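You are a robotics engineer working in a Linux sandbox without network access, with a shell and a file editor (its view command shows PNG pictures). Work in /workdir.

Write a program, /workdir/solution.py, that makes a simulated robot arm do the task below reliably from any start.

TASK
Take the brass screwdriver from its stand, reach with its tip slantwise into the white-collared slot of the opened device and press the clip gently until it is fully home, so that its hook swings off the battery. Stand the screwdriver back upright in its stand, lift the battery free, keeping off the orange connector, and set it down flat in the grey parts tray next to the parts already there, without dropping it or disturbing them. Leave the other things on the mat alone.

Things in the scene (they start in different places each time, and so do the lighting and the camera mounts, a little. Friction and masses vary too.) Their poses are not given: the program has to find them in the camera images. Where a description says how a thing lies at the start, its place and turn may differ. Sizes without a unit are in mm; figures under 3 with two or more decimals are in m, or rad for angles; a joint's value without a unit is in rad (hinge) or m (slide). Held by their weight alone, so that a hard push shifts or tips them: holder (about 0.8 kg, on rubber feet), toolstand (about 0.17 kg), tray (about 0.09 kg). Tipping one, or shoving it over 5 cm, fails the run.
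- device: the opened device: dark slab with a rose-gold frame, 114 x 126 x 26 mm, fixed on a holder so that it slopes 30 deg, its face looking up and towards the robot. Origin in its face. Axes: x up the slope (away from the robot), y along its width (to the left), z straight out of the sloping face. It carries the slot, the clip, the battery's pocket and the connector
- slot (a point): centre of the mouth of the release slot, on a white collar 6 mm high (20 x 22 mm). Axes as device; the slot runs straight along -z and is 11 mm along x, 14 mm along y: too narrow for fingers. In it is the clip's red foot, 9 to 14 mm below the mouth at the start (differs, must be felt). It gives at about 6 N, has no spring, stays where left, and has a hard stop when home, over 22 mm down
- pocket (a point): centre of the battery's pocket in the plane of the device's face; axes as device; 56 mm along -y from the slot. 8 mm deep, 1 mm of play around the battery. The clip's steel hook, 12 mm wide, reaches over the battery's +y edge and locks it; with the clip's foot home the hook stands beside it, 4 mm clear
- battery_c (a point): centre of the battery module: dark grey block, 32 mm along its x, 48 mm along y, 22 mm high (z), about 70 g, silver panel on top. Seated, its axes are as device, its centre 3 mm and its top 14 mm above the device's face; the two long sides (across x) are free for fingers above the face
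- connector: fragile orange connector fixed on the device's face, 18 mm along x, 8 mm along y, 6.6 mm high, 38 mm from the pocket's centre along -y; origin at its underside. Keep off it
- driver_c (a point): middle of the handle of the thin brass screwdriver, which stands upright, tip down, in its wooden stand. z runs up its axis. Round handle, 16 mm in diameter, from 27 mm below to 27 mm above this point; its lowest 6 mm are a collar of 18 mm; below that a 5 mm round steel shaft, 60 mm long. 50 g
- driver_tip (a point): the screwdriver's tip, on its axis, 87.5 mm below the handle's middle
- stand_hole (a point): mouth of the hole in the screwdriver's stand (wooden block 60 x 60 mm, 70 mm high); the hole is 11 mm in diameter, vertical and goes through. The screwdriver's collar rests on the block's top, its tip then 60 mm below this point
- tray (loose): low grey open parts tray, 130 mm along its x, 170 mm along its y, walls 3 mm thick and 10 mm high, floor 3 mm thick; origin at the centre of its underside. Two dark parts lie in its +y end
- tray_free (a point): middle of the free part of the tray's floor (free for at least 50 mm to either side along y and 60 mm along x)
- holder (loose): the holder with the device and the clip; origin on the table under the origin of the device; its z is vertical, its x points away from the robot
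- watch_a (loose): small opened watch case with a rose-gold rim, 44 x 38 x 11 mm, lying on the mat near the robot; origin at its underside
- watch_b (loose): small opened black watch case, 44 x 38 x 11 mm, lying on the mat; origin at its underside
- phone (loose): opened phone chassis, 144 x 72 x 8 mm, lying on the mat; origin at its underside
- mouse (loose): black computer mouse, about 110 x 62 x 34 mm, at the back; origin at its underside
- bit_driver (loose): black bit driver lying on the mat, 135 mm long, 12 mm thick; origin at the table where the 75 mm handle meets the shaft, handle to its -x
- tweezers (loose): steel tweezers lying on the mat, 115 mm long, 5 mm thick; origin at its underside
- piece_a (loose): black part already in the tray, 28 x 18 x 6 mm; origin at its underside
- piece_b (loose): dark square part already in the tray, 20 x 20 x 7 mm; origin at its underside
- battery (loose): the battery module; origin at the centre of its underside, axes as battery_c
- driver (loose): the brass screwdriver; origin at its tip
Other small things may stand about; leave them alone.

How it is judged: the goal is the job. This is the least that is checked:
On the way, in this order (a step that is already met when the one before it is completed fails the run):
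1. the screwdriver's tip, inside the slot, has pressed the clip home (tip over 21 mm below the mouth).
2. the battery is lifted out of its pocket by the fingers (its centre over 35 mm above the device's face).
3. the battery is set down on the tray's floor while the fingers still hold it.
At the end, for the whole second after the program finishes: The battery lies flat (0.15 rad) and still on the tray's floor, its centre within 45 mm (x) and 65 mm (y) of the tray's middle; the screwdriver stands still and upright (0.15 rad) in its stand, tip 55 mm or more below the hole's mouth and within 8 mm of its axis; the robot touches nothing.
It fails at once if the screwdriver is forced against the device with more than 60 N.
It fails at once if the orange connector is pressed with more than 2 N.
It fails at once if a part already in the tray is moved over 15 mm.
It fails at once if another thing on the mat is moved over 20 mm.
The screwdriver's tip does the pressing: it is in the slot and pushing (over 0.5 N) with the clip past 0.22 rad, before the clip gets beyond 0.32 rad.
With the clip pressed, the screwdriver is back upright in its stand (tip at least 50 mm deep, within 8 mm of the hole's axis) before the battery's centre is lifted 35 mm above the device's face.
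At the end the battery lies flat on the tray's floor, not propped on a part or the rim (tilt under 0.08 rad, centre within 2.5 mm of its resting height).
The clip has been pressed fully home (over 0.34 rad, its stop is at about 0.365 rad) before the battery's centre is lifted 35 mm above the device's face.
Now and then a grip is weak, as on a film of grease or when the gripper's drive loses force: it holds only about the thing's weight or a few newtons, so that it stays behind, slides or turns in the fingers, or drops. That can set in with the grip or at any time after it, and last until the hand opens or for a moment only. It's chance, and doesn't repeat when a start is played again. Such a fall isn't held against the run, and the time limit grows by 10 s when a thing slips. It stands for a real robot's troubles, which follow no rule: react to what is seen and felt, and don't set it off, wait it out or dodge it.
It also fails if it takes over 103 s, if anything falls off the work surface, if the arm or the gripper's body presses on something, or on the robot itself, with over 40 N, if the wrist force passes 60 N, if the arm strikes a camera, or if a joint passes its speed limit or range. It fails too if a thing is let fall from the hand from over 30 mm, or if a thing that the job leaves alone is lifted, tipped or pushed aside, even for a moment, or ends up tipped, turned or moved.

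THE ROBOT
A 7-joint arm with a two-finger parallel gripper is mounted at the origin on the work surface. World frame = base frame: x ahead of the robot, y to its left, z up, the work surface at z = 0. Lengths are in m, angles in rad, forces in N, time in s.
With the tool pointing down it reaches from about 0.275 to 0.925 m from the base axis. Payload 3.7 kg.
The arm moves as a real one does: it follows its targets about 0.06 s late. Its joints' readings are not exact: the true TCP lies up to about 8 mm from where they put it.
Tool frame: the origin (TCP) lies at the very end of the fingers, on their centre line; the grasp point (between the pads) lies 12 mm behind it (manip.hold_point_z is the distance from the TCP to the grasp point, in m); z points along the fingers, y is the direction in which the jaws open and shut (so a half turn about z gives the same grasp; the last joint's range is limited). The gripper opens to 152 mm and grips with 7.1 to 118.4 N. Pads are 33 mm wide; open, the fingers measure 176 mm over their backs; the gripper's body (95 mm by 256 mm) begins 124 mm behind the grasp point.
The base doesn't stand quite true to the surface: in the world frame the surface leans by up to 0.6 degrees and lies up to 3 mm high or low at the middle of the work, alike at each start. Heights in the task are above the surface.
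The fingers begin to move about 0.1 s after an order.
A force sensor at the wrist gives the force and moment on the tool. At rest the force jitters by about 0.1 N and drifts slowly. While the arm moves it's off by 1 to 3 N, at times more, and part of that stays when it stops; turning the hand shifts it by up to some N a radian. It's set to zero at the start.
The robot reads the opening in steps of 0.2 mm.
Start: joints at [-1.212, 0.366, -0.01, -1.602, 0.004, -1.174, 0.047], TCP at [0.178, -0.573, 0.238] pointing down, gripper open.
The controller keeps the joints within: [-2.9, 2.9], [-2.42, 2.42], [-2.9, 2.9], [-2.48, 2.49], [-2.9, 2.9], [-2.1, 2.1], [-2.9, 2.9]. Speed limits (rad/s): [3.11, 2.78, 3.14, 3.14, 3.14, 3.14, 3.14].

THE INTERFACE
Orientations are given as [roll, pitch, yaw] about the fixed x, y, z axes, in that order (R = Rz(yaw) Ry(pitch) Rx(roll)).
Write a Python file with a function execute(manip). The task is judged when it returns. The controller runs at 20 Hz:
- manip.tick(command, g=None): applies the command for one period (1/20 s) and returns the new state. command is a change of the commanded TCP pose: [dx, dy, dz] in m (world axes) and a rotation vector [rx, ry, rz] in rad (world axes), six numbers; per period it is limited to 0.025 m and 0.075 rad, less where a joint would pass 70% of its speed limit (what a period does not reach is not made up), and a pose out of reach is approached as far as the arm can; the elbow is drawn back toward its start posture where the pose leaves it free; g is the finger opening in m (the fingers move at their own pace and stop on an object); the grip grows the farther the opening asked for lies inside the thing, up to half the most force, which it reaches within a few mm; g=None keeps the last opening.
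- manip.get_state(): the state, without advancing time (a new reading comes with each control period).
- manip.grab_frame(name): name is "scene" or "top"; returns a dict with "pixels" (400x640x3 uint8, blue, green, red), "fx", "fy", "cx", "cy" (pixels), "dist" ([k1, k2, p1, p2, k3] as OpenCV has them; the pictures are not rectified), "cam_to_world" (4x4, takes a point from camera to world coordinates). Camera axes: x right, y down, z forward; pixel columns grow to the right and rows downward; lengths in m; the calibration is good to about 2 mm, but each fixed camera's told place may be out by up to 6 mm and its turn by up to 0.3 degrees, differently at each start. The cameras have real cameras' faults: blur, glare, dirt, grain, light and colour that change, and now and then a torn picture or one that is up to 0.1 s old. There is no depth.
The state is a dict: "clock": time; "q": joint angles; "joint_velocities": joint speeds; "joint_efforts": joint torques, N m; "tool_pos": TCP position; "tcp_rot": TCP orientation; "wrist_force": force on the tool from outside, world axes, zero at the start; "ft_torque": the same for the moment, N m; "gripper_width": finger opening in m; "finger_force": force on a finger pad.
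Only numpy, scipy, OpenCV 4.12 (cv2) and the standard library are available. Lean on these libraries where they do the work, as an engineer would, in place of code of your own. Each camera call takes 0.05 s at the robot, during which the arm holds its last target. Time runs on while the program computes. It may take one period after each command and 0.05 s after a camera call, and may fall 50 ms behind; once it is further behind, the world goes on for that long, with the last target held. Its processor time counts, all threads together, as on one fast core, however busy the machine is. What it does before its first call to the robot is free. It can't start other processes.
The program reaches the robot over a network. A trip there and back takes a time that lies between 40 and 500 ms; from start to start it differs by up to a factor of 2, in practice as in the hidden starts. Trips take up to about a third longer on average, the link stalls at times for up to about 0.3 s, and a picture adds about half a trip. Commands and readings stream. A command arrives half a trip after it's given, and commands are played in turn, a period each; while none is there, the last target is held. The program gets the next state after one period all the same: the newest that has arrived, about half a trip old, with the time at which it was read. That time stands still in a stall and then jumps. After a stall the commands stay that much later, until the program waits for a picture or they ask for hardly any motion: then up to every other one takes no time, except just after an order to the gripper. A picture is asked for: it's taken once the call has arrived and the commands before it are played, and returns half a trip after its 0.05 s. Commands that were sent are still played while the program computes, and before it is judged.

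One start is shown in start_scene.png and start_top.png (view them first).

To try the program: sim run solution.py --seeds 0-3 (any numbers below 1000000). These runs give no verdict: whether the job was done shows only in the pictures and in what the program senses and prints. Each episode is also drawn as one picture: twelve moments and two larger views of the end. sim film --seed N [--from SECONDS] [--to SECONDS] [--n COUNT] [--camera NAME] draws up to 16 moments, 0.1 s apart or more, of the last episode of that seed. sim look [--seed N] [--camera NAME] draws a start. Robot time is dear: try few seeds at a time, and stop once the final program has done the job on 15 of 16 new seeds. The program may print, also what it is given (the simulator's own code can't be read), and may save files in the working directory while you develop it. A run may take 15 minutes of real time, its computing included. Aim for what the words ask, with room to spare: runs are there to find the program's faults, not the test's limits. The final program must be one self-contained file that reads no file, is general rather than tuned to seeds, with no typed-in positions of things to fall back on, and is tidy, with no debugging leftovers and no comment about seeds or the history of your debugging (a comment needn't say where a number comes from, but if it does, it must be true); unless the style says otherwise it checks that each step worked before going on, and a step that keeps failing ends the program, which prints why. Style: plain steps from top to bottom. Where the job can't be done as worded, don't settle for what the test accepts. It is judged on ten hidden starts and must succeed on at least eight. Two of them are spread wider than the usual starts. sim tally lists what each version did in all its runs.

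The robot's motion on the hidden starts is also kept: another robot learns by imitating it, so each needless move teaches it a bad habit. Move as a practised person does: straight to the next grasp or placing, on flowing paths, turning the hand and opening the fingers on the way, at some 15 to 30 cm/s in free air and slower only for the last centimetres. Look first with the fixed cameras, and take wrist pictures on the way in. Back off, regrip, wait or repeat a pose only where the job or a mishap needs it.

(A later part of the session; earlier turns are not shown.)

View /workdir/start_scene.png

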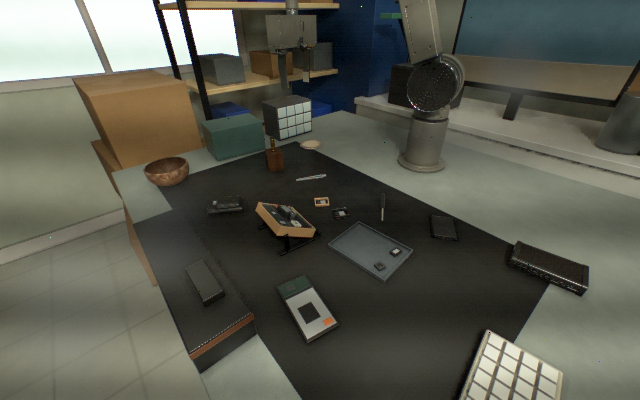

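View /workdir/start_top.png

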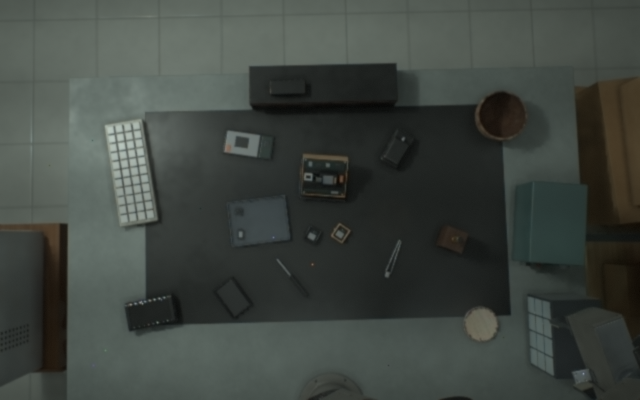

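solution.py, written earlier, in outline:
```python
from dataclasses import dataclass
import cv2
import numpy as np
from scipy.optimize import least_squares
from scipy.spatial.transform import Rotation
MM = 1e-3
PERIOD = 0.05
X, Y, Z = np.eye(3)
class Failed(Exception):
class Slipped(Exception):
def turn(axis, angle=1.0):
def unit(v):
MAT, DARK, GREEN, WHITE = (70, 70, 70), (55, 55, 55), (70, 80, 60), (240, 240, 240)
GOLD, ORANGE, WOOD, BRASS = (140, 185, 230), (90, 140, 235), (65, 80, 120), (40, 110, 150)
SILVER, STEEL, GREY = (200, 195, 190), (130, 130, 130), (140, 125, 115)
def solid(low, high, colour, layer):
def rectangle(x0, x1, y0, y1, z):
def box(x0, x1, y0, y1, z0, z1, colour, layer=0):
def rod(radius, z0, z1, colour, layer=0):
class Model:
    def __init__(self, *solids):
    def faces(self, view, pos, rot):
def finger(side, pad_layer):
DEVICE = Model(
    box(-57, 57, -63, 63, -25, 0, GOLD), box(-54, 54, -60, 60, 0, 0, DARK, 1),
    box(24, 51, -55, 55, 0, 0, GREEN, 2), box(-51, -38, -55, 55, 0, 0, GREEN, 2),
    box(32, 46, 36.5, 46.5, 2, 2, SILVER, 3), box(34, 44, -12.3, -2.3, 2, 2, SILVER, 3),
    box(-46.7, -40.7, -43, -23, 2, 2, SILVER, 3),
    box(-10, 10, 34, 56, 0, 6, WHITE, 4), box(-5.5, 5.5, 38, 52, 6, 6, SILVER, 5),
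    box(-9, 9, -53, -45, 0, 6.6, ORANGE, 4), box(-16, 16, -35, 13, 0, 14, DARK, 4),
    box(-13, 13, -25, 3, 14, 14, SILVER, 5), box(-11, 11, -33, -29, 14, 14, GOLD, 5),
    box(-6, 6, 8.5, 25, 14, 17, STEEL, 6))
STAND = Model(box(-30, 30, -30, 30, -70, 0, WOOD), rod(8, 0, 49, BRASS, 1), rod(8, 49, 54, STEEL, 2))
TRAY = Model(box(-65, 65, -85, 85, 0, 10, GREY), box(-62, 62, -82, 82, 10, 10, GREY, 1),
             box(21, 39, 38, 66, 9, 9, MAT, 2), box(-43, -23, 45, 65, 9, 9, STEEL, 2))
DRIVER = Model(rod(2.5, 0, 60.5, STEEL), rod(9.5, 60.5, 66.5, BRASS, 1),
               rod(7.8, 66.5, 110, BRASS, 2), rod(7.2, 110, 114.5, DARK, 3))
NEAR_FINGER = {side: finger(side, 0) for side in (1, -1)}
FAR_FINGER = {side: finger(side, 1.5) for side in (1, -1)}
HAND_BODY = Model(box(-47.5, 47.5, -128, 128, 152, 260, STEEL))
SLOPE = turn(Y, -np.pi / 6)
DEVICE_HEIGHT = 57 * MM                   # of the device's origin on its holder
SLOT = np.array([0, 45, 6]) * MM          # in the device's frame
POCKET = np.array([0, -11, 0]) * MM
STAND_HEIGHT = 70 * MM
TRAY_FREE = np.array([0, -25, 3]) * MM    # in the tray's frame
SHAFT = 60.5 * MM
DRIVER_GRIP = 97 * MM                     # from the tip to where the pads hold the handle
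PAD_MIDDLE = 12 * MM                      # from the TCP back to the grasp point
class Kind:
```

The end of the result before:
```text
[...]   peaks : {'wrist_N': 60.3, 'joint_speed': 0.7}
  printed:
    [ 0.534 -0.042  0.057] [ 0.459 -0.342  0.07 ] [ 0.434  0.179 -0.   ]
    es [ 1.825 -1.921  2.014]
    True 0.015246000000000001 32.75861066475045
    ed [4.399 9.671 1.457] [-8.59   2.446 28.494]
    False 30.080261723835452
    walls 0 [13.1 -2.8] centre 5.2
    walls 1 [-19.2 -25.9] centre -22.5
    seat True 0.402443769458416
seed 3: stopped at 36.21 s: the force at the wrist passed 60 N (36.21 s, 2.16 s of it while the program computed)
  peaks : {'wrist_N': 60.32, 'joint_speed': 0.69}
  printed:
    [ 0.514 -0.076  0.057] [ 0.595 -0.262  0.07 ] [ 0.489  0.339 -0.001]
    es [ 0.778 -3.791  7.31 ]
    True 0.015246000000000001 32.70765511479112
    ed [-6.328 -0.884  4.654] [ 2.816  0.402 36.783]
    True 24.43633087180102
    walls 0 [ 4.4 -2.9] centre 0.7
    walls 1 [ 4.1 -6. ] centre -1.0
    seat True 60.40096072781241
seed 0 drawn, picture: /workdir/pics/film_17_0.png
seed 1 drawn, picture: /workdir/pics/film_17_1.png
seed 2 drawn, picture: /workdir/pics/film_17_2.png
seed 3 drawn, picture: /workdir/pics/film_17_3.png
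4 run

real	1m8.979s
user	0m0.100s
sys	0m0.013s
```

```bash
cd /workdir; export OPENBLAS_NUM_THREADS=1; cat > lg.py <<'E'
import sys,pickle
from solution import *
np.set_printoptions(precision=1,suppress=True,linewidth=190,floatmode='fixed')
log,frames,marks=pickle.load(open('data/run%s.pkl'%sys.argv[1],'rb'));t0,t1,st=float(sys.argv[2]),float(sys.argv[3]),int(sys.argv[4])
print([(round(log[min(i,len(log)-1)][2]['clock'],1),m if isinstance(m,str) else m[0]) for i,m in marks])
p=np.array(frames[0][2]['tool_pos']);o=np.zeros(3);R=np.eye(3);M={i:m for i,m in marks if not isinstance(m,str)}
f=lambda v:' '.join('%5.1f'%x for x in v)
for i,(c,g,s) in enumerate(log):
    p=p+c[:3]
    if i in M:_,o,R=M[i]
    if t0<=s['clock']<=t1 and i%st==0:print('%.2f'%s['clock'],'c',f((p-o)@R*1e3),'| m',f((s['tool_pos']-o)@R*1e3),'| F',f(s['wrist_force']@R),'| %.1f %.1f'%(s['gripper_width']*1e3,s['finger_force']),' '.join('%.2f'%x for x in s['q']) if len(sys.argv)>5 else '')
E
python3 lg.py 0 14 20.5 3; python3 lg.py 1 15 19.5 3; python3 lg.py 1 44 49 3;  python3 lg.py 3 31 37 4 q
```

```bash
cd /workdir; export OPENBLAS_NUM_THREADS=1; cat > ov.py <<'E'
import sys,pickle,time
from solution import *
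np.set_printoptions(precision=1,suppress=True,linewidth=190)
def tile(shot,near,e,h):
    v,r=shot;k=5;c=v.project(r.pos+r.rot[:,2]*(.02 if h is None else -.02))[0].round().astype(int)-(32,48);sz=np.array([64,96])
    im=cut(v.image,c,sz);lo,hi=np.percentile(im,[.5,99.5]);im=cv2.resize(255*((im-lo)/(hi-lo)).clip(0,1)**.8,None,fx=k,fy=k,interpolation=cv2.INTER_CUBIC).clip(0,255).astype('u1')
    P=[np.array([a*.0165,b*(r.width/2+.012),0]) for a in(1,-1) for b in(1,-1)]
    if h is not None:
        t,ax=driver_in_hand(h);P+=[t+ax[:,2]*z for z in(0,.0605,.1145)]
    for uv in v.project(np.array(P)@r.rot.T+r.pos+e+near.bias[v.name]):cv2.circle(im,tuple(((uv-c+.5)*k).astype(int).tolist()),2,(0,0,255),-1)
    return im
T=[]
for sd in sys.argv[1:]:
    log,frames,marks=pickle.load(open('data/run%s.pkl'%sd,'rb'))
    S=[(View(n,f),Reading(s)) for n,f,s,i in frames];views=[S[0][0],S[1][0]];empty={v.name:v for v in views}
    dev,st=locate(views,DEVICE_KIND),locate(views,STAND_KIND)
    e,_=measure_hand(S[2:3],empty,st)[:2];e2,h=measure_hand(S[3:5],empty,dev,np.zeros(3))[:2];print(sd,e*1e3,e2*1e3,h*1e3)
    T+=[tile(S[2],st,e,None),tile(S[3],dev,e2,h),tile(S[4],dev,e2,h)]
while len(T)%6:T.append(T[0]*0)
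cv2.imwrite('z.png',np.vstack([np.hstack(T[i:i+6]) for i in range(0,len(T),6)]))
E
python3 ov.py 0 1 2 3
```

View /workdir/z.png

View /workdir/pics/film_17_3.png

```text
[(4.8, 'grasp'), (13.0, 'press'), (13.0, 'frame'), (35.2, 'frame'), (42.2, 'frame'), (46.3, 'frame')]
14.13 c  -0.0  -0.0   1.8 | m   1.4   2.7   7.1 | F  -2.8  -1.2  -0.7 | 15.2 32.7 
14.25 c  -0.0  -0.0   0.3 | m   0.3   1.8   5.4 | F  -2.5  -1.5  -0.7 | 15.2 32.7 
14.38 c  -0.0  -0.0  -1.2 | m  -1.3  -0.2   3.0 | F  -2.4  -2.1  -1.0 | 15.2 32.7 
14.57 c  -0.0  -0.0  -2.7 | m  -2.9  -1.9   0.8 | F  -2.3   0.4  -0.1 | 15.2 32.9 
14.72 c  -0.0  -0.0  -4.2 | m  -1.7  -1.4  -0.7 | F  -2.8  -0.2  -0.4 | 15.2 32.7 
14.88 c  -0.0  -0.0  -5.7 | m  -0.4  -1.1  -2.2 | F  -2.9  -0.8  -0.9 | 15.2 32.7 
15.01 c  -0.0  -0.0  -7.2 | m  -0.0  -1.0  -3.3 | F  -3.0  -1.0  -0.5 | 15.2 32.7 
15.18 c  -0.0  -0.0  -8.7 | m   0.1  -0.7  -4.9 | F  -2.7  -1.2  -0.2 | 15.2 32.7 
15.30 c  -0.0  -0.0 -10.2 | m   0.1  -0.5  -6.1 | F  -2.7  -1.8  -0.8 | 15.2 32.7 
15.47 c  -0.0  -0.0 -11.7 | m   0.0   0.2  -7.8 | F  -2.8  -1.8  -0.9 | 15.2 32.7 
15.61 c  -0.0  -0.0 -13.2 | m  -0.1   0.7  -9.0 | F  -2.4  -1.7  -0.9 | 15.2 32.7 
15.78 c  -0.0  -0.0 -14.7 | m   0.2   0.9 -10.5 | F  -3.1  -0.8   5.6 | 15.2 32.7 
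15.93 c  -0.0  -0.0 -16.2 | m   0.5   0.8 -12.3 | F  -3.7   0.3   6.0 | 15.2 32.7 
16.07 c  -0.0  -0.0 -17.7 | m   0.7   0.6 -13.8 | F  -3.3   0.6   6.3 | 15.2 32.8 
16.20 c  -0.0  -0.0 -19.0 | m   0.6   0.4 -15.2 | F  -3.2  -0.3   5.6 | 15.2 32.7 
16.38 c  -0.0  -0.0 -19.7 | m   0.7   0.3 -16.9 | F  -3.5  -0.5   6.0 | 15.2 32.7 
16.54 c  -0.0  -0.0 -20.3 | m   0.7   0.2 -18.5 | F  -3.1  -0.1   5.6 | 15.2 32.7 
16.65 c  -0.0  -0.0 -20.9 | m   0.6   0.1 -19.1 | F  -3.0   0.2   5.7 | 15.2 32.7 
16.82 c  -0.0  -0.0 -21.5 | m   0.8  -0.6 -19.6 | F  -2.8  -0.3   5.7 | 15.2 32.7 
16.98 c  -0.0  -0.0 -22.0 | m   0.7  -0.5 -20.2 | F  -3.0  -0.8   5.7 | 15.2 32.7 
17.13 c  -0.0  -0.0 -22.6 | m   0.6  -0.4 -20.8 | F  -2.5  -0.7   6.0 | 15.2 32.7 
17.28 c  -0.0  -0.0 -23.2 | m   0.5  -0.4 -21.4 | F  -2.9  -0.8   8.1 | 15.2 32.7 
17.43 c  -0.0  -0.0 -23.8 | m   0.6  -0.3 -21.8 | F  -3.4  -1.5  12.2 | 15.2 32.7 
17.57 c  -0.0  -0.0 -19.9 | m   0.6  -0.3 -22.2 | F  -3.4  -1.4  11.1 | 15.2 32.7 
17.69 c  -0.0  -0.0 -15.3 | m   0.7  -0.2 -22.6 | F  -3.0  -1.8  12.8 | 15.2 32.7 
17.84 c  -0.0  -0.0 -10.9 | m   1.6  -1.0 -22.6 | F  -3.3   1.6   8.9 | 15.2 32.9 
18.03 c  -0.0  -0.0  -6.5 | m   1.4  -4.7 -20.2 | F  -2.7   0.3  -1.5 | 15.2 32.8 
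18.16 c  -0.0  -0.0  -5.0 | m   0.8  -4.3 -15.1 | F  -3.2  -1.5  -1.3 | 15.2 32.7 
18.33 c  -0.0  -0.0  -5.0 | m   0.9  -2.2  -7.5 | F  -2.0  -1.8  -0.4 | 15.2 32.7 
18.48 c  -0.0  -0.0  -5.0 | m   0.7  -0.9  -4.3 | F  -2.3  -1.4  -0.5 | 15.2 32.7 
18.63 c  -0.0  -0.0  -5.0 | m   0.2  -0.8  -4.2 | F  -2.6  -1.6  -1.1 | 15.2 32.7 
18.75 c  -0.0  -0.0  -5.0 | m   0.2  -0.5  -4.2 | F  -2.6  -1.8  -0.6 | 15.2 32.7 
18.91 c  -0.0  -0.0  -5.0 | m   1.2  -0.1  -4.0 | F  -2.2  -1.5  -1.1 | 15.2 32.7 
19.07 c   0.1  -0.0  -5.0 | m   1.7  -0.6  -3.8 | F  -2.2  -2.6  -1.3 | 15.2 32.7 
19.23 c   0.5  -0.0  -5.0 | m   1.1  -0.0  -3.6 | F  -2.9  -1.1  -0.4 | 15.2 32.7 
19.38 c   1.0  -0.0  -5.0 | m   1.2   0.3  -3.4 | F  -3.2  -1.6  -0.9 | 15.2 32.7 
19.53 c   1.4  -0.0  -5.0 | m   1.7   0.6  -3.3 | F  -2.4  -1.2  -0.9 | 15.2 32.7 
19.67 c   1.8  -0.0  -5.0 | m   1.6   0.7  -3.3 | F  -2.9  -1.0  -0.7 | 15.2 32.7 
19.80 c   2.3  -0.0  -5.0 | m   1.8   0.9  -3.5 | F  -2.6  -1.0  -0.5 | 15.2 32.7 
19.94 c   2.7  -0.0  -5.0 | m   1.5   1.0  -4.0 | F  -2.7  -1.5  -0.7 | 15.2 32.7 
20.12 c   3.2  -0.0  -5.0 | m   1.8   1.5  -4.1 | F  -2.7  -1.5  -0.5 | 15.2 32.7 
20.28 c   3.6  -0.0  -5.0 | m   2.1   1.9  -4.0 | F  -2.7  -1.8  -0.6 | 15.2 32.7 
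20.44 c   4.1  -0.0  -5.0 | m   2.8   1.1  -4.2 | F  -2.4  -1.2  -0.8 | 15.2 32.7 
[(6.5, 'grasp'), (14.0, 'press'), (14.0, 'frame'), (38.9, 'frame'), (45.7, 'frame')]
15.03 c   0.0  -0.0   1.3 | m  -0.1  -2.4   9.4 | F   0.8   1.9   0.1 | 15.2 32.8 
15.25 c   0.0  -0.0  -0.2 | m  -1.8  -2.1   5.8 | F   0.2   2.9  -0.3 | 15.2 32.8 
15.42 c   0.0  -0.0  -1.7 | m  -1.7  -1.4   3.3 | F   1.0   2.4   0.3 | 15.2 32.8 
15.53 c   0.0  -0.0  -3.2 | m  -0.7  -0.7   2.0 | F   0.3   3.0   0.1 | 15.2 32.8 
15.71 c   0.0  -0.0  -4.7 | m  -0.1  -0.3   0.3 | F  -0.2   3.0   0.1 | 15.2 32.8 
15.87 c   0.0  -0.0  -6.2 | m   0.2  -0.3  -1.3 | F  -0.0   2.5   0.3 | 15.2 32.8 
15.99 c   0.0  -0.0  -7.7 | m   0.2  -0.4  -2.5 | F   0.2   2.5   0.3 | 15.2 32.8 
16.12 c   0.0  -0.0  -9.2 | m   0.2  -0.5  -3.7 | F  -0.0   2.5   0.2 | 15.2 32.8 
16.24 c   0.0  -0.0 -10.7 | m   0.3  -0.4  -5.0 | F   0.4   3.2   0.4 | 15.2 32.8 
16.44 c   0.0  -0.0 -12.2 | m   0.3  -0.4  -7.0 | F   0.4   2.8   0.1 | 15.2 32.8 
16.55 c   0.0  -0.0 -13.7 | m   0.3  -0.4  -8.1 | F   0.1   3.1   0.2 | 15.2 32.8 
16.70 c   0.0  -0.0 -15.2 | m   0.3  -0.3  -9.6 | F   0.2   2.9   0.5 | 15.2 32.8 
16.92 c   0.0  -0.0 -16.7 | m   0.3  -0.2 -11.7 | F   0.5   2.7   5.9 | 15.2 32.7 
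17.07 c   0.0  -0.0 -14.8 | m   1.2  -0.3 -12.7 | F   0.4   2.8  13.4 | 15.2 32.8 
17.21 c   0.0  -0.0  -8.8 | m   1.9  -0.3 -13.9 | F   1.3   3.5  16.6 | 15.2 32.8 
17.34 c   0.0  -0.0  -5.3 | m   2.6  -0.4 -15.1 | F   1.5   2.6  19.0 | 15.2 32.7 
17.49 c   0.0  -0.0  -5.0 | m   2.9  -0.7 -15.5 | F   2.6   3.0  17.4 | 15.2 32.6 
17.66 c   0.0  -0.0  -5.0 | m   1.9  -1.4 -13.0 | F   1.9   2.8  -0.7 | 15.2 32.8 
17.80 c   0.0  -0.0  -5.0 | m   1.7  -1.1  -7.8 | F  -0.5   3.0   0.5 | 15.2 32.8 
17.98 c   0.0  -0.0  -5.0 | m   2.7  -0.8  -4.9 | F   0.4   2.8   0.4 | 15.2 32.8 
18.08 c   0.0  -0.0  -5.0 | m   2.7  -0.7  -4.7 | F   0.6   2.6  -0.1 | 15.2 32.8 
18.27 c   0.0  -0.0  -5.0 | m   2.5  -0.6  -4.4 | F   0.5   2.5   0.1 | 15.2 32.8 
18.38 c   0.2  -0.0  -5.0 | m   2.4  -0.5  -4.2 | F   0.6   2.4   0.5 | 15.2 32.8 
18.57 c   0.7  -0.0  -5.0 | m   0.7  -0.5  -4.3 | F   0.3   2.8  -0.1 | 15.2 32.8 
18.71 c   1.1  -0.0  -5.0 | m   0.6  -0.5  -4.3 | F   0.4   2.5   0.0 | 15.2 32.8 
18.87 c   1.6  -0.0  -5.0 | m  -0.2  -0.5  -4.2 | F   0.7   2.4   0.2 | 15.2 32.8 
19.01 c   2.0  -0.0  -5.0 | m  -0.6  -0.5  -4.1 | F   0.5   2.4   0.3 | 15.2 32.8 
19.17 c   2.4  -0.0  -5.0 | m  -1.0  -0.5  -4.1 | F   0.3   2.3   0.3 | 15.2 32.8 
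19.32 c   2.9  -0.0  -5.0 | m  -1.4  -0.5  -4.0 | F   0.8   2.4  -0.2 | 15.2 32.8 
19.45 c   3.3  -0.0  -5.0 | m   0.3  -0.5  -3.8 | F   0.6   2.1   0.5 | 15.2 32.8 
[(6.5, 'grasp'), (14.0, 'press'), (14.0, 'frame'), (38.9, 'frame'), (45.7, 'frame')]
44.07 c  69.4 -133.2  -2.2 | m  21.0 -37.0  12.6 | F   0.8   3.1   2.8 | 48.0 0.0 
44.17 c  85.4 -163.9  -6.2 | m  31.7 -59.7   9.3 | F   0.1   2.7   1.7 | 48.0 0.0 
44.37 c 101.4 -194.6 -10.1 | m  52.0 -99.8   3.6 | F   0.0   4.1   0.7 | 48.0 0.0 
44.52 c 117.4 -225.2 -14.2 | m  68.1 -130.9  -0.5 | F   0.3   4.5   1.3 | 48.0 0.0 
44.66 c 132.7 -251.6 -20.5 | m  83.5 -160.3  -3.5 | F  -0.9   5.0  -1.9 | 48.0 0.0 
44.79 c 146.0 -265.2 -33.6 | m  98.5 -188.7  -4.1 | F   0.2   2.7   0.0 | 48.0 0.0 
44.96 c 157.1 -268.4 -51.3 | m 117.3 -224.4  -5.2 | F  -1.4   2.9  -1.5 | 48.0 0.0 
45.12 c 165.0 -269.2 -65.1 | m 133.3 -253.4 -11.3 | F  -2.1   4.5   0.7 | 48.0 0.0 
45.26 c 169.6 -269.7 -73.0 | m 145.7 -267.8 -23.1 | F  -0.3   3.1   1.2 | 48.0 0.0 
45.36 c 172.5 -270.1 -78.0 | m 149.9 -268.7 -38.2 | F  -1.4   5.1  -0.0 | 48.0 0.0 
45.56 c 173.9 -270.2 -80.5 | m 161.2 -271.5 -62.2 | F  -0.8   2.9  -0.2 | 48.0 0.0 
45.68 c 174.1 -270.2 -80.9 | m 166.8 -270.9 -70.7 | F  -1.6   3.7  -1.0 | 48.0 0.0 
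45.84 c   0.0  -0.0   4.0 | m   0.1  -0.6   9.5 | F  -2.3   3.6   1.1 | 48.0 0.0 
46.01 c   0.0  -0.0   4.0 | m   2.7  -1.1   6.5 | F   1.2   5.0  27.7 | 48.0 13.7 
46.15 c   0.0  -0.0   4.0 | m   3.2  -1.2   6.2 | F   0.4   5.5  25.1 | 48.0 12.3 
46.29 c   0.0  -0.0   4.0 | m   3.4  -1.2   6.2 | F  -0.4   5.3  22.6 | 48.0 10.9 
46.45 c   0.0  -0.0   4.0 | m   2.8  -1.2   5.8 | F  -3.9   4.3   9.8 | 41.1 4.2 
46.60 c   0.0  -0.0   4.0 | m   1.4  -1.1   5.3 | F  -4.4   3.4   3.2 | 35.0 1.3 
46.71 c   0.0  -0.0   4.0 | m   1.7  -0.9   4.9 | F  -4.3   3.3  -1.1 | 31.6 1.2 
46.90 c   0.0  -0.0   4.0 | m   1.3  -0.8   4.7 | F  -3.3   3.1   1.9 | 30.5 2.0 
47.07 c   0.0  -0.0   4.0 | m   1.2  -0.8   4.7 | F  -2.8   2.6   2.1 | 30.5 1.6 
47.18 c   0.0  -0.0   4.0 | m   1.2  -0.8   4.7 | F  -2.1   2.2   2.1 | 30.5 1.5 
47.34 c   0.0  -0.0   4.0 | m   1.1  -0.6   4.7 | F  -1.4   2.7   2.8 | 30.5 1.3 
47.50 c   0.0  -0.0   4.1 | m   1.0  -0.5   4.7 | F  -0.9   2.9   3.6 | 30.5 1.3 
47.67 c   0.0  -0.0   5.5 | m   1.0  -0.5   4.7 | F  -0.3   3.0   4.0 | 30.5 1.5 
47.81 c   0.0  -0.0   9.3 | m   0.9  -0.4   4.7 | F   0.1   3.4   4.6 | 30.5 1.8 
47.95 c   0.0  -0.0  17.2 | m   0.8  -0.4   4.8 | F   0.4   3.7   4.5 | 30.5 1.8 
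48.11 c   0.0  -0.0  33.3 | m   0.2  -0.4   4.8 | F   2.7   3.4   5.6 | 30.5 2.3 
48.24 c  -0.3  -0.8  55.7 | m  -3.2   0.2   5.0 | F  -2.7   3.7  -0.1 | 30.5 0.0 
[(5.1, 'grasp'), (11.7, 'press'), (11.7, 'frame'), (33.3, 'frame')]
31.09 c  -0.0  -0.0  -3.4 | m   0.8  -0.5  -4.7 | F  -1.0   0.1  -0.7 | 15.2 32.8 -0.01 0.10 -0.14 -2.42 1.03 -0.14 -1.19
31.25 c  -0.0  -0.0   8.9 | m   0.3  -0.5  -4.7 | F  -1.1   0.2  -0.5 | 15.2 32.8 -0.01 0.10 -0.14 -2.42 1.03 -0.14 -1.19
31.48 c   0.1  -0.1  34.9 | m  -2.0  -0.9  -2.7 | F  -1.0   0.6  -1.7 | 15.2 32.8 0.02 0.09 -0.17 -2.42 0.98 -0.14 -1.13
31.68 c   5.5  -9.7  55.8 | m  -3.5  -2.5  11.9 | F  -1.1   0.8  -1.5 | 15.2 32.8 0.17 0.07 -0.28 -2.42 0.75 -0.14 -0.86
31.88 c  25.2 -44.2  53.0 | m   1.9  -2.8  36.3 | F  -1.8   0.6  -1.4 | 15.2 32.8 0.42 0.02 -0.46 -2.43 0.36 -0.15 -0.43
32.09 c  50.2 -88.2  41.3 | m   2.6 -10.7  53.6 | F  -3.9   0.8   0.3 | 15.2 32.7 0.47 -0.01 -0.53 -2.38 0.21 -0.26 -0.40
32.26 c  75.3 -132.3  29.5 | m  24.7 -44.3  51.4 | F   0.1   0.1  -1.0 | 15.2 32.7 0.36 0.07 -0.55 -2.24 0.33 -0.42 -0.73
32.49 c 100.4 -176.4  17.6 | m  52.6 -98.5  36.4 | F  -0.9  -2.4  -1.4 | 15.2 32.6 0.15 0.20 -0.47 -2.04 0.34 -0.64 -1.05
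32.64 c 121.0 -215.4   4.3 | m  71.9 -131.5  27.9 | F   0.5  -0.4  -0.2 | 15.2 32.6 0.04 0.28 -0.42 -1.92 0.30 -0.76 -1.20
32.88 c 120.8 -230.8 -15.2 | m 100.1 -179.1  14.0 | F  -3.4   0.5  -1.5 | 15.2 32.6 -0.09 0.40 -0.33 -1.72 0.22 -0.93 -1.39
33.08 c 112.4 -231.5 -30.8 | m 120.9 -216.7   0.9 | F   1.3  -1.9   1.0 | 15.2 32.7 -0.18 0.49 -0.25 -1.57 0.15 -1.07 -1.53
33.29 c 110.7 -231.5 -33.6 | m 117.3 -228.9 -20.0 | F  -2.4  -0.7   0.3 | 15.2 32.7 -0.22 0.54 -0.21 -1.52 0.12 -1.09 -1.58
33.44 c  -0.0   0.0   8.0 | m   2.4  -3.4  13.0 | F  -0.9  -0.5  -1.7 | 15.2 32.8 -0.24 0.55 -0.19 -1.53 0.12 -1.07 -1.58
33.69 c  -0.0   0.0   8.0 | m   1.0  -1.9   5.7 | F  -0.1   1.0  -1.1 | 15.2 32.8 -0.25 0.55 -0.17 -1.54 0.10 -1.06 -1.57
33.83 c  -0.0   0.0   6.5 | m   0.6  -1.5   4.0 | F  -0.5   0.8  -0.3 | 15.2 32.8 -0.26 0.55 -0.16 -1.55 0.10 -1.05 -1.57
34.01 c  -0.0   0.0   2.5 | m   0.5  -0.9   2.2 | F  -1.0   0.6  -0.8 | 15.2 32.8 -0.27 0.55 -0.15 -1.55 0.09 -1.05 -1.56
34.24 c  -0.0   0.0  -1.5 | m   0.6  -1.0   1.2 | F  -0.8   0.6  -0.7 | 15.2 32.8 -0.27 0.55 -0.14 -1.55 0.08 -1.05 -1.55
34.48 c  -0.0   0.0  -5.5 | m   0.8  -1.4  -1.3 | F  -0.5   0.6  -0.7 | 15.2 32.8 -0.28 0.55 -0.12 -1.56 0.08 -1.04 -1.55
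34.68 c  -0.0   0.0 -13.8 | m   0.8  -1.7  -4.3 | F  -1.0   0.9  -0.8 | 15.2 32.8 -0.29 0.55 -0.11 -1.57 0.07 -1.03 -1.54
34.89 c  -0.0   0.0 -28.7 | m   0.8  -1.9  -7.3 | F  -0.5   0.7  -0.1 | 15.2 32.8 -0.29 0.55 -0.10 -1.57 0.07 -1.02 -1.54
35.06 c  -0.0   0.0 -43.8 | m   0.9  -2.9 -11.6 | F  -0.6   1.7   0.6 | 15.2 32.8 -0.30 0.55 -0.10 -1.58 0.06 -1.01 -1.54
35.29 c  -0.0   0.0 -56.2 | m   0.9  -1.9 -32.5 | F  -0.6   1.1  -0.1 | 15.2 32.8 -0.31 0.57 -0.09 -1.60 0.06 -0.97 -1.53
35.46 c  -0.0   0.0 -58.3 | m   0.8  -1.5 -46.5 | F  -0.8   1.2  -1.2 | 15.2 32.8 -0.31 0.58 -0.08 -1.61 0.06 -0.95 -1.53
35.61 c  -0.0   0.0 -59.5 | m   0.8  -1.3 -57.2 | F  -1.6   1.3  -1.5 | 15.2 32.8 -0.31 0.59 -0.08 -1.62 0.06 -0.93 -1.53
35.88 c  -0.0   0.0 -60.4 | m   0.5  -1.5 -60.5 | F   1.5   8.2  39.3 | 15.2 33.5 -0.32 0.60 -0.07 -1.63 0.05 -0.92 -1.53
```

```text
0 [ 0.5 -2.2  4.8] [7.1 8.2 2.7] [-5.2 10.7 77.2]
1 [-6.4  5.2  6.7] [-8.8 -1.4 -6.8] [-2.4  3.3 -9.4]
2 [ 1.8 -1.9  2. ] [4.4 9.7 1.5] [-8.6  2.4 28.5]
3 [ 0.8 -3.8  7.3] [-6.3 -0.9  4.7] [ 2.8  0.4 36.8]
```

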